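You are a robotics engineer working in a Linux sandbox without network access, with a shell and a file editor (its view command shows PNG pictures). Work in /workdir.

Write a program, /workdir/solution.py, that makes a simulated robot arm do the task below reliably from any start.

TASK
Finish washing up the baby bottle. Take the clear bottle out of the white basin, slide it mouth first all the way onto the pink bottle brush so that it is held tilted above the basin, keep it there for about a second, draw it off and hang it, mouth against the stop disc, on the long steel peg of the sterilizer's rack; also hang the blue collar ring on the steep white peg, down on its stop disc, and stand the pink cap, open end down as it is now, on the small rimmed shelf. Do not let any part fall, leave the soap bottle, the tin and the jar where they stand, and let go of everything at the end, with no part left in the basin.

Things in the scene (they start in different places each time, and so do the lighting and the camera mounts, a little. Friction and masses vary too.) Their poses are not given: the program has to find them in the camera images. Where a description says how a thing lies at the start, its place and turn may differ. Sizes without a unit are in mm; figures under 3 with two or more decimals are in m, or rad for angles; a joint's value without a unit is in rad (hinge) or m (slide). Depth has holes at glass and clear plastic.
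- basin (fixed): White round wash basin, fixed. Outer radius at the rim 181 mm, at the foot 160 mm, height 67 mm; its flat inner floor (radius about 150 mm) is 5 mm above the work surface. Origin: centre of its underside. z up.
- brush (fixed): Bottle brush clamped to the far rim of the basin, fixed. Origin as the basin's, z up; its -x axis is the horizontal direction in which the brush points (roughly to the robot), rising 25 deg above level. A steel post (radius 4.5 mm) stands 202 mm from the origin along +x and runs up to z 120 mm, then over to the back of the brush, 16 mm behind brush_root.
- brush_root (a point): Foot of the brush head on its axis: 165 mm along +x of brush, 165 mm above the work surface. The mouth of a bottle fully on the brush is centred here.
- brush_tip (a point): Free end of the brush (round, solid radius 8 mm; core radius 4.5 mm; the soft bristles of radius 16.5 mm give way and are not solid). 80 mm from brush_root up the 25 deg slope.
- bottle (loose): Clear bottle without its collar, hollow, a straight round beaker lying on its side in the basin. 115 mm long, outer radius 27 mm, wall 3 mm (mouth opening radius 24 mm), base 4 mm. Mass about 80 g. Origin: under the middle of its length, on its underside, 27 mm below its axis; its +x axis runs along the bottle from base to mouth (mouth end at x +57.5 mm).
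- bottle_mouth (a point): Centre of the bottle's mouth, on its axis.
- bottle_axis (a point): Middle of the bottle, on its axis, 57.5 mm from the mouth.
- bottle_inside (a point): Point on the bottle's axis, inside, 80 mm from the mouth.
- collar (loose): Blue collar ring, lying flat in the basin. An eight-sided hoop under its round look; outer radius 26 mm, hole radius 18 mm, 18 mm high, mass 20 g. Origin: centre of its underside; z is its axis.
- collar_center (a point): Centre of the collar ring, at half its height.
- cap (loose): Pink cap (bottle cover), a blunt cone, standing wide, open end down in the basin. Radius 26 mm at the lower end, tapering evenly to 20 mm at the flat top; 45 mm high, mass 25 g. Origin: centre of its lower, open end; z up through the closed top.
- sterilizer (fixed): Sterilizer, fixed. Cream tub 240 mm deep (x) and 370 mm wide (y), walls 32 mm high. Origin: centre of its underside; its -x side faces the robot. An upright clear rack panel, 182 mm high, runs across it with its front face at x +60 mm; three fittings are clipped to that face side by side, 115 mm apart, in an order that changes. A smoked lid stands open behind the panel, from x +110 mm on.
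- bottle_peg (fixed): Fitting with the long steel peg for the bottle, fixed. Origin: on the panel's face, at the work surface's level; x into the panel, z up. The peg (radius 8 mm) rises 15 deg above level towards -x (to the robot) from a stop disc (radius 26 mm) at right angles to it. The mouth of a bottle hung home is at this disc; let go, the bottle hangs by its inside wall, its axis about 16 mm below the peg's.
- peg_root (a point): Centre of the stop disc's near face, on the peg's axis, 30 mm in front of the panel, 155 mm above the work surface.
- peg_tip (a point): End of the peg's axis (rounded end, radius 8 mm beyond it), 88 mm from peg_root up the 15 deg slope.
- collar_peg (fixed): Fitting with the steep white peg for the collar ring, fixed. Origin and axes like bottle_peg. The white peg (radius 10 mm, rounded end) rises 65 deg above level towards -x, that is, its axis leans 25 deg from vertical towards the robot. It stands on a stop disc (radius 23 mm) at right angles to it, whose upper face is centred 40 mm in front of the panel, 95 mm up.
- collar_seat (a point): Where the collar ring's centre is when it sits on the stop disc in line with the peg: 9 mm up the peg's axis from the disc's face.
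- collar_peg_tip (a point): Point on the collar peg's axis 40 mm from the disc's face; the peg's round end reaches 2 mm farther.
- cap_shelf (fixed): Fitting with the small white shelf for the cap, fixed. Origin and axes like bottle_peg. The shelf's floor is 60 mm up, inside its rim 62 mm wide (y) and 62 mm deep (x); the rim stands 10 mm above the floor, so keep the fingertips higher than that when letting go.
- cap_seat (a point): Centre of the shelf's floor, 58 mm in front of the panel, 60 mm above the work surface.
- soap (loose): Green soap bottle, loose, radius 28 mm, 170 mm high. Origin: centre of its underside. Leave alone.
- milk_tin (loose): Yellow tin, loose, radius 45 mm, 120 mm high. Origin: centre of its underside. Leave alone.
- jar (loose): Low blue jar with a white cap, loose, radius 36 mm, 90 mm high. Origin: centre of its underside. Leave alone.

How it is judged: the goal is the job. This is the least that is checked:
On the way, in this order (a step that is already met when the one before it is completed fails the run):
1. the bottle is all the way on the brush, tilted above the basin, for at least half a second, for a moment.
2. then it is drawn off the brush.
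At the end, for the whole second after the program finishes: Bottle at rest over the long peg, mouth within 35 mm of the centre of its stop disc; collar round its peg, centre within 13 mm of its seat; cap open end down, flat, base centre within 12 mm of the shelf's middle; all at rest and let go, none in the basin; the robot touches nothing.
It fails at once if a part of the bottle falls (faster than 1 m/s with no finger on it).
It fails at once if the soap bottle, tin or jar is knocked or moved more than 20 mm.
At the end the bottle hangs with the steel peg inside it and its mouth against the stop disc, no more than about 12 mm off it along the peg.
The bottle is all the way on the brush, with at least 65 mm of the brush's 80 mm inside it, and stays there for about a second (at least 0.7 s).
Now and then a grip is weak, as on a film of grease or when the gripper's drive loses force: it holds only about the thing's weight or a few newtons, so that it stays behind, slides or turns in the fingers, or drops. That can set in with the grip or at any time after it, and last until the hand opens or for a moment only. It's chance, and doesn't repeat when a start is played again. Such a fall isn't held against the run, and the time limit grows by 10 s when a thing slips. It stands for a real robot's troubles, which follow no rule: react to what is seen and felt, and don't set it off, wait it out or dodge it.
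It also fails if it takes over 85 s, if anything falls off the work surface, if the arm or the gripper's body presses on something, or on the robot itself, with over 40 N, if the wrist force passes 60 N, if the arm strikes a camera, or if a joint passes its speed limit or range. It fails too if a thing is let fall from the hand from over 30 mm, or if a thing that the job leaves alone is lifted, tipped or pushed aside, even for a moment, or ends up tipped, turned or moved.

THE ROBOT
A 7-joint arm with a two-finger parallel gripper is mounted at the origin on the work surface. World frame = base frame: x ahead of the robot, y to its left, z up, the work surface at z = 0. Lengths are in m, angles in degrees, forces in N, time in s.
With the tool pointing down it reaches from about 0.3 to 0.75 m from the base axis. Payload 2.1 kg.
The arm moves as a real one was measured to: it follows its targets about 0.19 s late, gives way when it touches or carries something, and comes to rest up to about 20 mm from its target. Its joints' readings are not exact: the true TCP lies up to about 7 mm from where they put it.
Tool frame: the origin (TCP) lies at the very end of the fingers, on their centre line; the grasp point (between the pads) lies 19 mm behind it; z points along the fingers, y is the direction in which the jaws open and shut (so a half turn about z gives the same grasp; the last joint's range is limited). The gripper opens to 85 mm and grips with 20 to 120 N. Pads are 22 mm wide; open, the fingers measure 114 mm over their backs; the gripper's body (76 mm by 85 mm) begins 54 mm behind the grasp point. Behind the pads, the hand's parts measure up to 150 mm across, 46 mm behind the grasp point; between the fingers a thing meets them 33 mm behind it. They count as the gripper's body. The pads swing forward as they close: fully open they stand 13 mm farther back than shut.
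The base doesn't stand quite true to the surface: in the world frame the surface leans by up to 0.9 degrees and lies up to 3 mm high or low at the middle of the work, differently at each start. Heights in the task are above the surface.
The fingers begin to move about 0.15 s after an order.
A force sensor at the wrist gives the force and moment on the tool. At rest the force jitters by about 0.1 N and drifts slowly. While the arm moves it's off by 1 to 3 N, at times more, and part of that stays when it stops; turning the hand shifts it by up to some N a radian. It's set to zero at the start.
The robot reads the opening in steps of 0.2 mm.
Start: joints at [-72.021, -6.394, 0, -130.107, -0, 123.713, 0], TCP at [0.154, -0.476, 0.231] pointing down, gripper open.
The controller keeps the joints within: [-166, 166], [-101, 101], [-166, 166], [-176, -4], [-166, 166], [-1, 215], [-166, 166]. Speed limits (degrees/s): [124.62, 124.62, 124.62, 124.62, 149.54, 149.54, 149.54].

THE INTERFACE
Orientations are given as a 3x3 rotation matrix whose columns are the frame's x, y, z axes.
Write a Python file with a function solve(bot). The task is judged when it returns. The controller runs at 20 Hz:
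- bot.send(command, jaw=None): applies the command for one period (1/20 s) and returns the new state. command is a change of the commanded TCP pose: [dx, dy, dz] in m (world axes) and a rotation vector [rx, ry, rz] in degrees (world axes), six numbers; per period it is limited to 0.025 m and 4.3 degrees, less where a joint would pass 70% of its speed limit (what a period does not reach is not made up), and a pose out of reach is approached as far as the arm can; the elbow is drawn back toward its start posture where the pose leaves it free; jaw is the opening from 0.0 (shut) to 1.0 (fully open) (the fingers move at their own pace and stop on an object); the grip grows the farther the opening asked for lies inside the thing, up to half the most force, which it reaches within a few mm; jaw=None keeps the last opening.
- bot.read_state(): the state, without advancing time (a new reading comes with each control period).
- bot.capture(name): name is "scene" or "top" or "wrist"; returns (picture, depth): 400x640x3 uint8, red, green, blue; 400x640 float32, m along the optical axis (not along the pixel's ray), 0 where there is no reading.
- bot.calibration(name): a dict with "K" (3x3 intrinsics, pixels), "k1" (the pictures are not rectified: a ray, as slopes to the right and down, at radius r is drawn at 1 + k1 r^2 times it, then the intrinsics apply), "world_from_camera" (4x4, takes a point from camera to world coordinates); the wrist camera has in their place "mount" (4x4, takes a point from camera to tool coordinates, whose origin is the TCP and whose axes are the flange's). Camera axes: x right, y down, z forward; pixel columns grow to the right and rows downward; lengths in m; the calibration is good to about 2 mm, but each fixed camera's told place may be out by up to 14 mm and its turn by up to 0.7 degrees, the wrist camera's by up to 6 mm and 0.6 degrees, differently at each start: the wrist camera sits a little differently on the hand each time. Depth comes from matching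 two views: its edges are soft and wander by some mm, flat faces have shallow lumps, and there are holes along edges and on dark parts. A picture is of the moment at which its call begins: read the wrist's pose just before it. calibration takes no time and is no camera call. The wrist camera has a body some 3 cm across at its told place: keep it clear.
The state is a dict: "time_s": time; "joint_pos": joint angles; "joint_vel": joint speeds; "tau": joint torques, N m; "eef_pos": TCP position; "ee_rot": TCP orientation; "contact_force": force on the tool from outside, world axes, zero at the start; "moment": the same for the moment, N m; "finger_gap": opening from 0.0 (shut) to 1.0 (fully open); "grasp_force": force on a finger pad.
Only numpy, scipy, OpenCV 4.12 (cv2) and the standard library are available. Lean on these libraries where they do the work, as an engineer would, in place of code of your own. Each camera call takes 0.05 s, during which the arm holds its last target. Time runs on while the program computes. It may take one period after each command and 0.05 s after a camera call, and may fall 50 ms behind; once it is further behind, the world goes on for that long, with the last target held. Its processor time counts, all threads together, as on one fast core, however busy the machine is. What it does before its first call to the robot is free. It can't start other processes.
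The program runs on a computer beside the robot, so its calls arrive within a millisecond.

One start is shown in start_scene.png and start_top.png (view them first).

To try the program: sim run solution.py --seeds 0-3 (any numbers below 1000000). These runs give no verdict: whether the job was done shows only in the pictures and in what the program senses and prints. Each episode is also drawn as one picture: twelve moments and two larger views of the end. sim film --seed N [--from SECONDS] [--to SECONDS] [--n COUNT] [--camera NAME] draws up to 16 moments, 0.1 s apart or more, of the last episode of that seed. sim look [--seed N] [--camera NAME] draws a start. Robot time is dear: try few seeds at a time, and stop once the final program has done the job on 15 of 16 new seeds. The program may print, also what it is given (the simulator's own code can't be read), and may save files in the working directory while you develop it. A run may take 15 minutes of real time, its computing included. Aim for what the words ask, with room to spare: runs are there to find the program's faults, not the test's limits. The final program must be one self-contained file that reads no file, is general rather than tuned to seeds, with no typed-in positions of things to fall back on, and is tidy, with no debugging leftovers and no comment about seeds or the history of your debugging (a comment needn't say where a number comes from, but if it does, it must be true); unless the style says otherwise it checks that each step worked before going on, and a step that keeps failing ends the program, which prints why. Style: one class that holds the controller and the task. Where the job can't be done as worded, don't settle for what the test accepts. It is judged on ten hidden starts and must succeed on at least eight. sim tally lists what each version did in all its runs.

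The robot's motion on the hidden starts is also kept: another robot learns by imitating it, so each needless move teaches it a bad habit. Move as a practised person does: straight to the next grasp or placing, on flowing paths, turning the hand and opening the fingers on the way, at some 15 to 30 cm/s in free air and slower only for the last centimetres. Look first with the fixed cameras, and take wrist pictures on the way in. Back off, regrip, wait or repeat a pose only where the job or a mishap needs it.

View /workdir/start_scene.png

View /workdir/start_top.png

```bash
cd /workdir; ls -la; sim --help; sim run --help; sim look --help; sim film --help; nproc; python3 -c "import numpy,scipy,cv2,sys;print(numpy.__version__,scipy.__version__,cv2.__version__,sys.version)"; python3 -c "import matplotlib"
```

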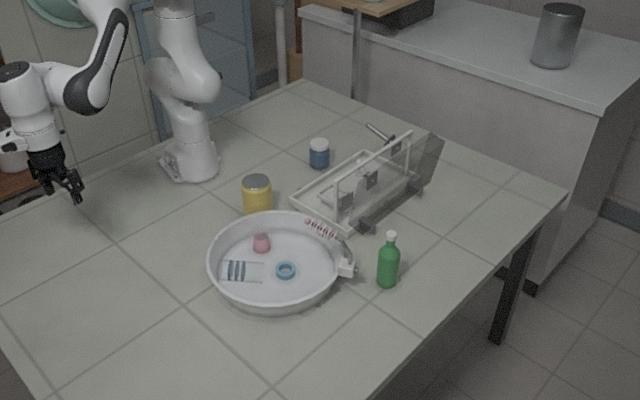

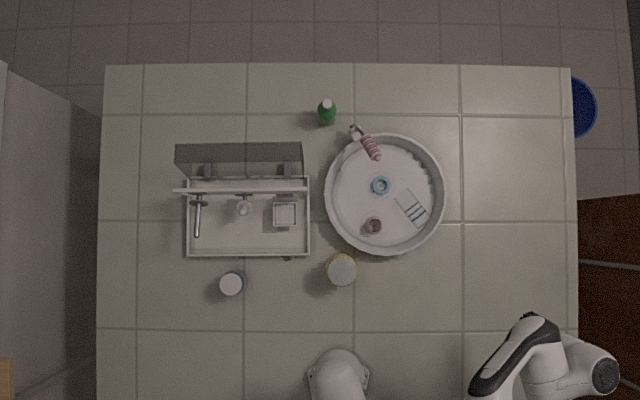

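```text
total 704
drwxr-xr-x  3 agent agent   4096 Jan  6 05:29 .
drwxr-xr-x 23 root  root    4096 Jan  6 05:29 ..
drwxr-xr-x  2 agent agent   4096 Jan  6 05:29 pics
-rw-r--r--  1 agent agent 352341 Jan  1  1970 start_scene.png
-rw-r--r--  1 agent agent 350470 Jan  1  1970 start_top.png
usage: sim [-h] {run,look,film,tally} ...

positional arguments:
  {run,look,film,tally}

options:
  -h, --help            show this help message and exit
usage: sim run [-h] [--seeds SEEDS] [--film] program

positional arguments:
  program

options:
  -h, --help     show this help message and exit
  --seeds SEEDS
  --film
usage: sim look [-h] [--seed SEED] [--camera CAMERA]

options:
  -h, --help       show this help message and exit
  --seed SEED
  --camera CAMERA
usage: sim film [-h] [--seed SEED] [--from START] [--to STOP] [--n N]
                [--camera CAMERA]

options:
  -h, --help       show this help message and exit
  --seed SEED
  --from START
  --to STOP
  --n N
  --camera CAMERA
4
2.3.5 1.16.1 4.12.0 3.13.15 (main, Aug  5 2026, 12:25:43) [GCC 15.3.0]
Traceback (most recent call last):
  File "<string>", line 1, in <module>
    import matplotlib
ModuleNotFoundError: No module named 'matplotlib'
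```

```bash
cd /workdir; mkdir -p data; cat > probe.py <<'E'
import numpy as np, pickle, time, os
def solve(bot):
    d={}
    d['state']=bot.read_state()
    for n in ('scene','top','wrist'):
        d[n]=bot.capture(n); d[n+'_cal']=bot.calibration(n)
    d['top2']=bot.capture('top')
    k=len([f for f in os.listdir('/workdir/data') if f.startswith('p_')])
    pickle.dump(d,open('/workdir/data/p_%d_%d.pkl'%(time.time()*1000,os.getpid()),'wb'))
    np.set_printoptions(precision=4,suppress=True)
    print(d['state']); 
    for n in ('scene','top','wrist'): print(n,d[n+'_cal'])
E
time sim run probe.py --seeds 0-1; ls data pics; sim tally
```

```text
seed 0: ran (1.5 s)
  peaks (forces smoothed over 0.04 s; joint_speed as a share of its limit): {'wrist_N': 0.04, 'joint_speed': 0.0}
  printed:
    {'time_s': 0.0, 'joint_pos': array([ -72.0209,   -6.244 ,    0.0002, -130.0993,   -0.    ,  123.7103,
              0.0002]), 'joint_vel': array([-0.0514, -0.0366, -0.0572,  0.0143,  0.0293,  0.0572, -0.0042]), 'tau': array([ -0.0893, -26.4498,  -0.1554,  22.6893,   0.578 ,   2.545 ,
             0.0183]), 'eef_pos': array([ 0.1543, -0.4754,  0.2301]), 'ee_rot': array([[ 0.3087, -0.9512, -0.0008],
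           [-0.9512, -0.3087,  0.0024],
           [-0.0025,  0.    , -1.    ]]), 'contact_force': array([0., 0., 0.]), 'moment': array([-0.0029, -0.0019, -0.0044]), 'grasp_force': 0.0, 'finger_gap': 0.9992037470725995}
    scene {'K': array([[539.2123,   0.    , 309.0679],
           [  0.    , 539.2123, 195.0983],
           [  0.    ,   0.    ,   1.    ]]), 'k1': 0.01877009726989682, 'world_from_camera': array([[ 0.7186,  0.4233, -0.5518,  1.3344],
           [ 0.6954, -0.4246,  0.5798, -0.8392],
           [ 0.0111, -0.8003, -0.5994,  1.0527],
           [ 0.    ,  0.    ,  0.    ,  1.    ]])}
    top {'K': array([[472.7593,   0.    , 317.3483],
           [  0.    , 472.7593, 196.6416],
           [  0.    ,   0.    ,   1.    ]]), 'k1': -0.10718966848420036, 'world_from_camera': array([[ 0.0054, -0.9984,  0.0561,  0.4391],
           [-0.9999, -0.0049,  0.0101,  0.0266],
           [-0.0098, -0.0562, -0.9984,  1.4503],
           [ 0.    ,  0.    ,  0.    ,  1.    ]])}
    wrist {'K': array([[355.2058,   0.    , 318.8924],
           [  0.    , 355.2058, 199.6709],
           [  0.    ,   0.    ,   1.    ]]), 'k1': 0.026883027321816296, 'mount': array([[ 0.    ,  0.9479,  0.3186, -0.0825],
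           [-1.    ,  0.0002, -0.0006, -0.0231],
           [-0.0007, -0.3186,  0.9479, -0.1433],
           [ 0.    ,  0.    ,  0.    ,  1.    ]])}
seed 1: ran (1.5 s)
  peaks (forces smoothed over 0.04 s; joint_speed as a share of its limit): {'wrist_N': 0.05, 'joint_speed': 0.0}
  printed:
    {'time_s': 0.0, 'joint_pos': array([ -72.0208,   -6.2444,   -0.0013, -130.0995,    0.    ,  123.7106,
             -0.0001]), 'joint_vel': array([-0.0491,  0.0108,  0.0266,  0.061 ,  0.0449,  0.0196,  0.0074]), 'tau': array([  0.3039, -26.543 ,   0.2814,  22.6771,   0.6041,   2.5444,
             0.0163]), 'eef_pos': array([ 0.1543, -0.4754,  0.2301]), 'ee_rot': array([[ 0.3087, -0.9512, -0.0008],
           [-0.9512, -0.3087,  0.0024],
           [-0.0025, -0.    , -1.    ]]), 'contact_force': array([0., 0., 0.]), 'moment': array([ 0.0043, -0.0099,  0.0029]), 'grasp_force': 0.0, 'finger_gap': 0.9992037470725995}
    scene {'K': array([[539.2123,   0.    , 309.0679],
           [  0.    , 539.2123, 195.0983],
           [  0.    ,   0.    ,   1.    ]]), 'k1': 0.01877009726989682, 'world_from_camera': array([[ 0.7329,  0.4106, -0.5425,  1.3347],
           [ 0.68  , -0.4674,  0.5649, -0.8065],
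           [-0.0216, -0.7829, -0.6218,  1.0407],
           [ 0.    ,  0.    ,  0.    ,  1.    ]])}
    top {'K': array([[472.7593,   0.    , 317.3483],
           [  0.    , 472.7593, 196.6416],
           [  0.    ,   0.    ,   1.    ]]), 'k1': -0.10718966848420036, 'world_from_camera': array([[ 0.0149, -0.9988,  0.0471,  0.4458],
           [-0.9997, -0.0156, -0.0161,  0.0636],
           [ 0.0168, -0.0469, -0.9988,  1.424 ],
           [ 0.    ,  0.    ,  0.    ,  1.    ]])}
    wrist {'K': array([[355.2058,   0.    , 318.8924],
           [  0.    , 355.2058, 199.6709],
           [  0.    ,   0.    ,   1.    ]]), 'k1': 0.026883027321816296, 'mount': array([[ 0.    ,  0.9479,  0.3186, -0.0825],
           [-1.    ,  0.0002, -0.0006, -0.0231],
           [-0.0007, -0.3186,  0.9479, -0.1433],
           [ 0.    ,  0.    ,  0.    ,  1.    ]])}
2 run
data:
p_1799213389087_864.pkl
p_1799213389224_863.pkl

pics:
version 1, probe.py: 2 runs, on seeds 0-1; peak wrist force 0 N, highest fall 0 mm, largest shift of a thing to be left alone 0 mm
The program as it stands hasn't run.

real	0m4.309s
user	0m0.023s
sys	0m0.011s
```

```bash
cd /workdir; for s in 0 1 2 3 4 5 6 7; do sim look --seed $s --camera top; done; sim look --seed 0; ls pics; sim look --seed 0 --camera foo
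```

```text
picture: /workdir/pics/look_1.png
picture: /workdir/pics/look_2.png
picture: /workdir/pics/look_3.png
picture: /workdir/pics/look_4.png
picture: /workdir/pics/look_5.png
picture: /workdir/pics/look_6.png
picture: /workdir/pics/look_7.png
picture: /workdir/pics/look_8.png
picture: /workdir/pics/look_9.png
look_1.png
look_2.png
look_3.png
look_4.png
look_5.png
look_6.png
look_7.png
look_8.png
look_9.png
refused: cameras: scene, top, wrist
```

```bash
cd /workdir; python3 -c "
import cv2,numpy as np
ims=[cv2.imread('pics/look_%d.png'%i) for i in range(1,9)]
print(ims[0].shape)
ims=[cv2.resize(i[60:340,130:510],None,fx=1.3,fy=1.3,interpolation=cv2.INTER_CUBIC) for i in ims]
cv2.imwrite('pics/m.png',np.vstack([np.hstack(ims[:4]),np.hstack(ims[4:])]))"
```

View /workdir/pics/m.png

```text
(400, 640, 3)
```

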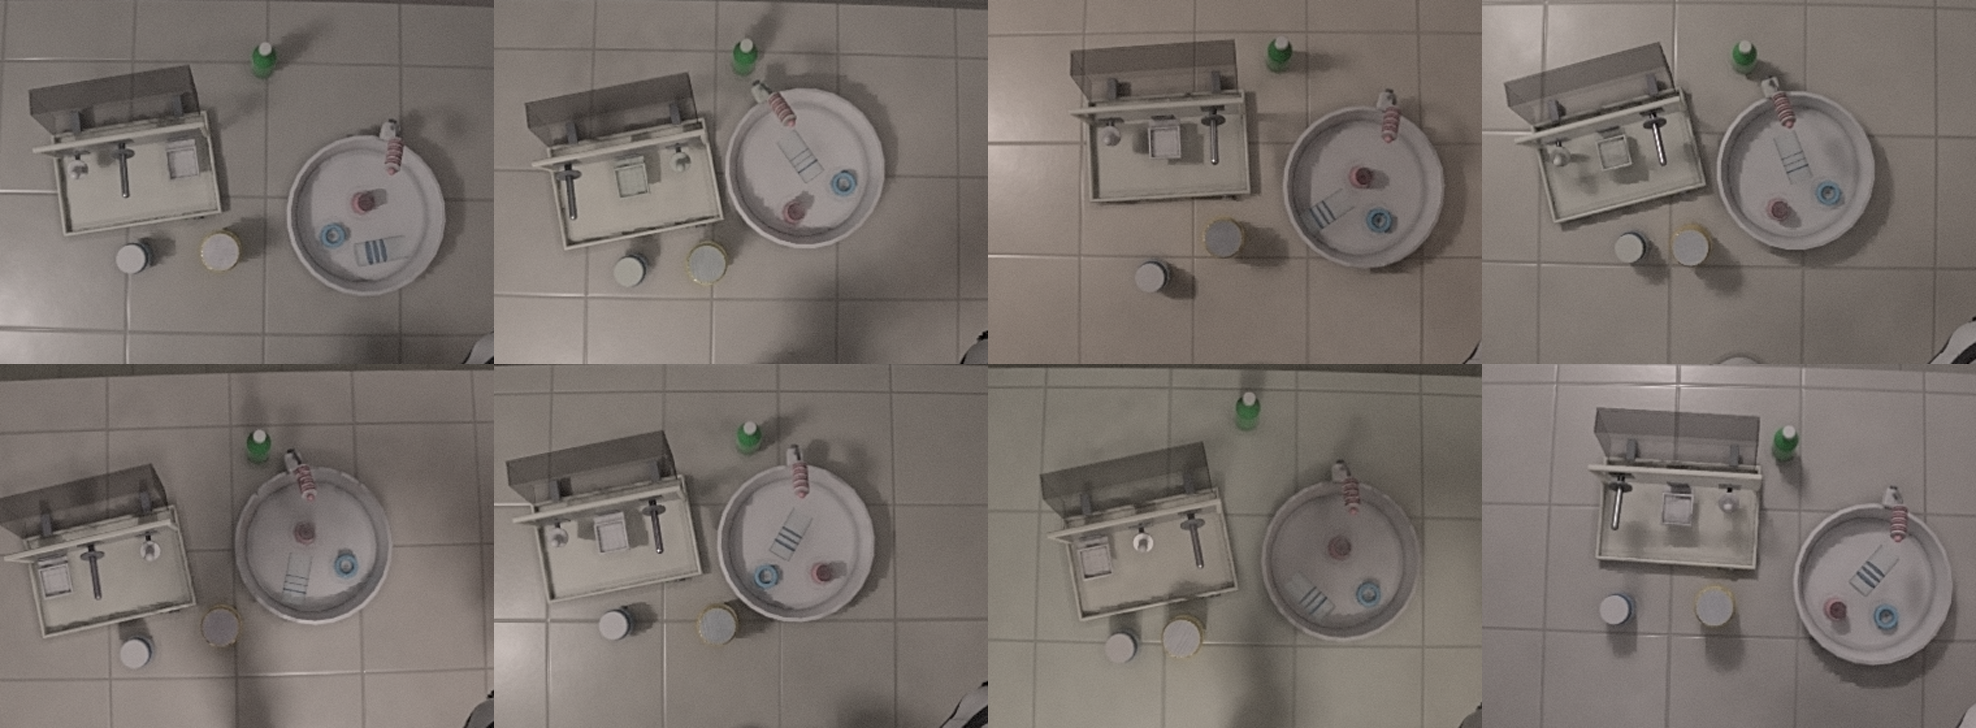

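```bash
cd /workdir; cat > util.py <<'E'
import numpy as np, cv2, pickle, glob
def rays(cal):
    K=cal['K'];u,v=np.meshgrid(np.arange(640.),np.arange(400.))
    x=(u-K[0,2])/K[0,0];y=(v-K[1,2])/K[1,1]
    a,b=x.copy(),y.copy()
    for i in range(12):
        s=1+cal['k1']*(a*a+b*b);a=x/s;b=y/s
    return np.dstack([a,b,np.ones_like(a)])
def cloud(dep,cal,T):
    return (rays(cal)*dep[...,None])@T[:3,:3].T+T[:3,3]
def zimg(P,dep,lo=-0.02,hi=0.2):
    z=np.clip((P[...,2]-lo)/(hi-lo),0,1)
    im=cv2.applyColorMap((z*255).astype(np.uint8),cv2.COLORMAP_TURBO);im[dep==0]=0
    return im
E
python3 -c "
from util import *
rows=[]
for f in sorted(glob.glob('data/p_*'))[:1]:
  d=pickle.load(open(f,'rb'))
  for n,sl in (('top',np.s_[70:290,140:490]),('scene',np.s_[110:330,150:500])):
    im,dep=d[n];c=d[n+'_cal'];P=cloud(dep,c,c['world_from_camera'])
    rows.append(np.hstack([cv2.resize(x[sl],None,fx=2.8,fy=2.8,interpolation=cv2.INTER_NEAREST) for x in (im[...,::-1],zimg(P,dep))]))
cv2.imwrite('pics/m.png',np.vstack(rows))
cv2.imwrite('pics/w.png',d['wrist'][0][...,::-1])
"
```

View /workdir/pics/m.png

View /workdir/pics/w.png

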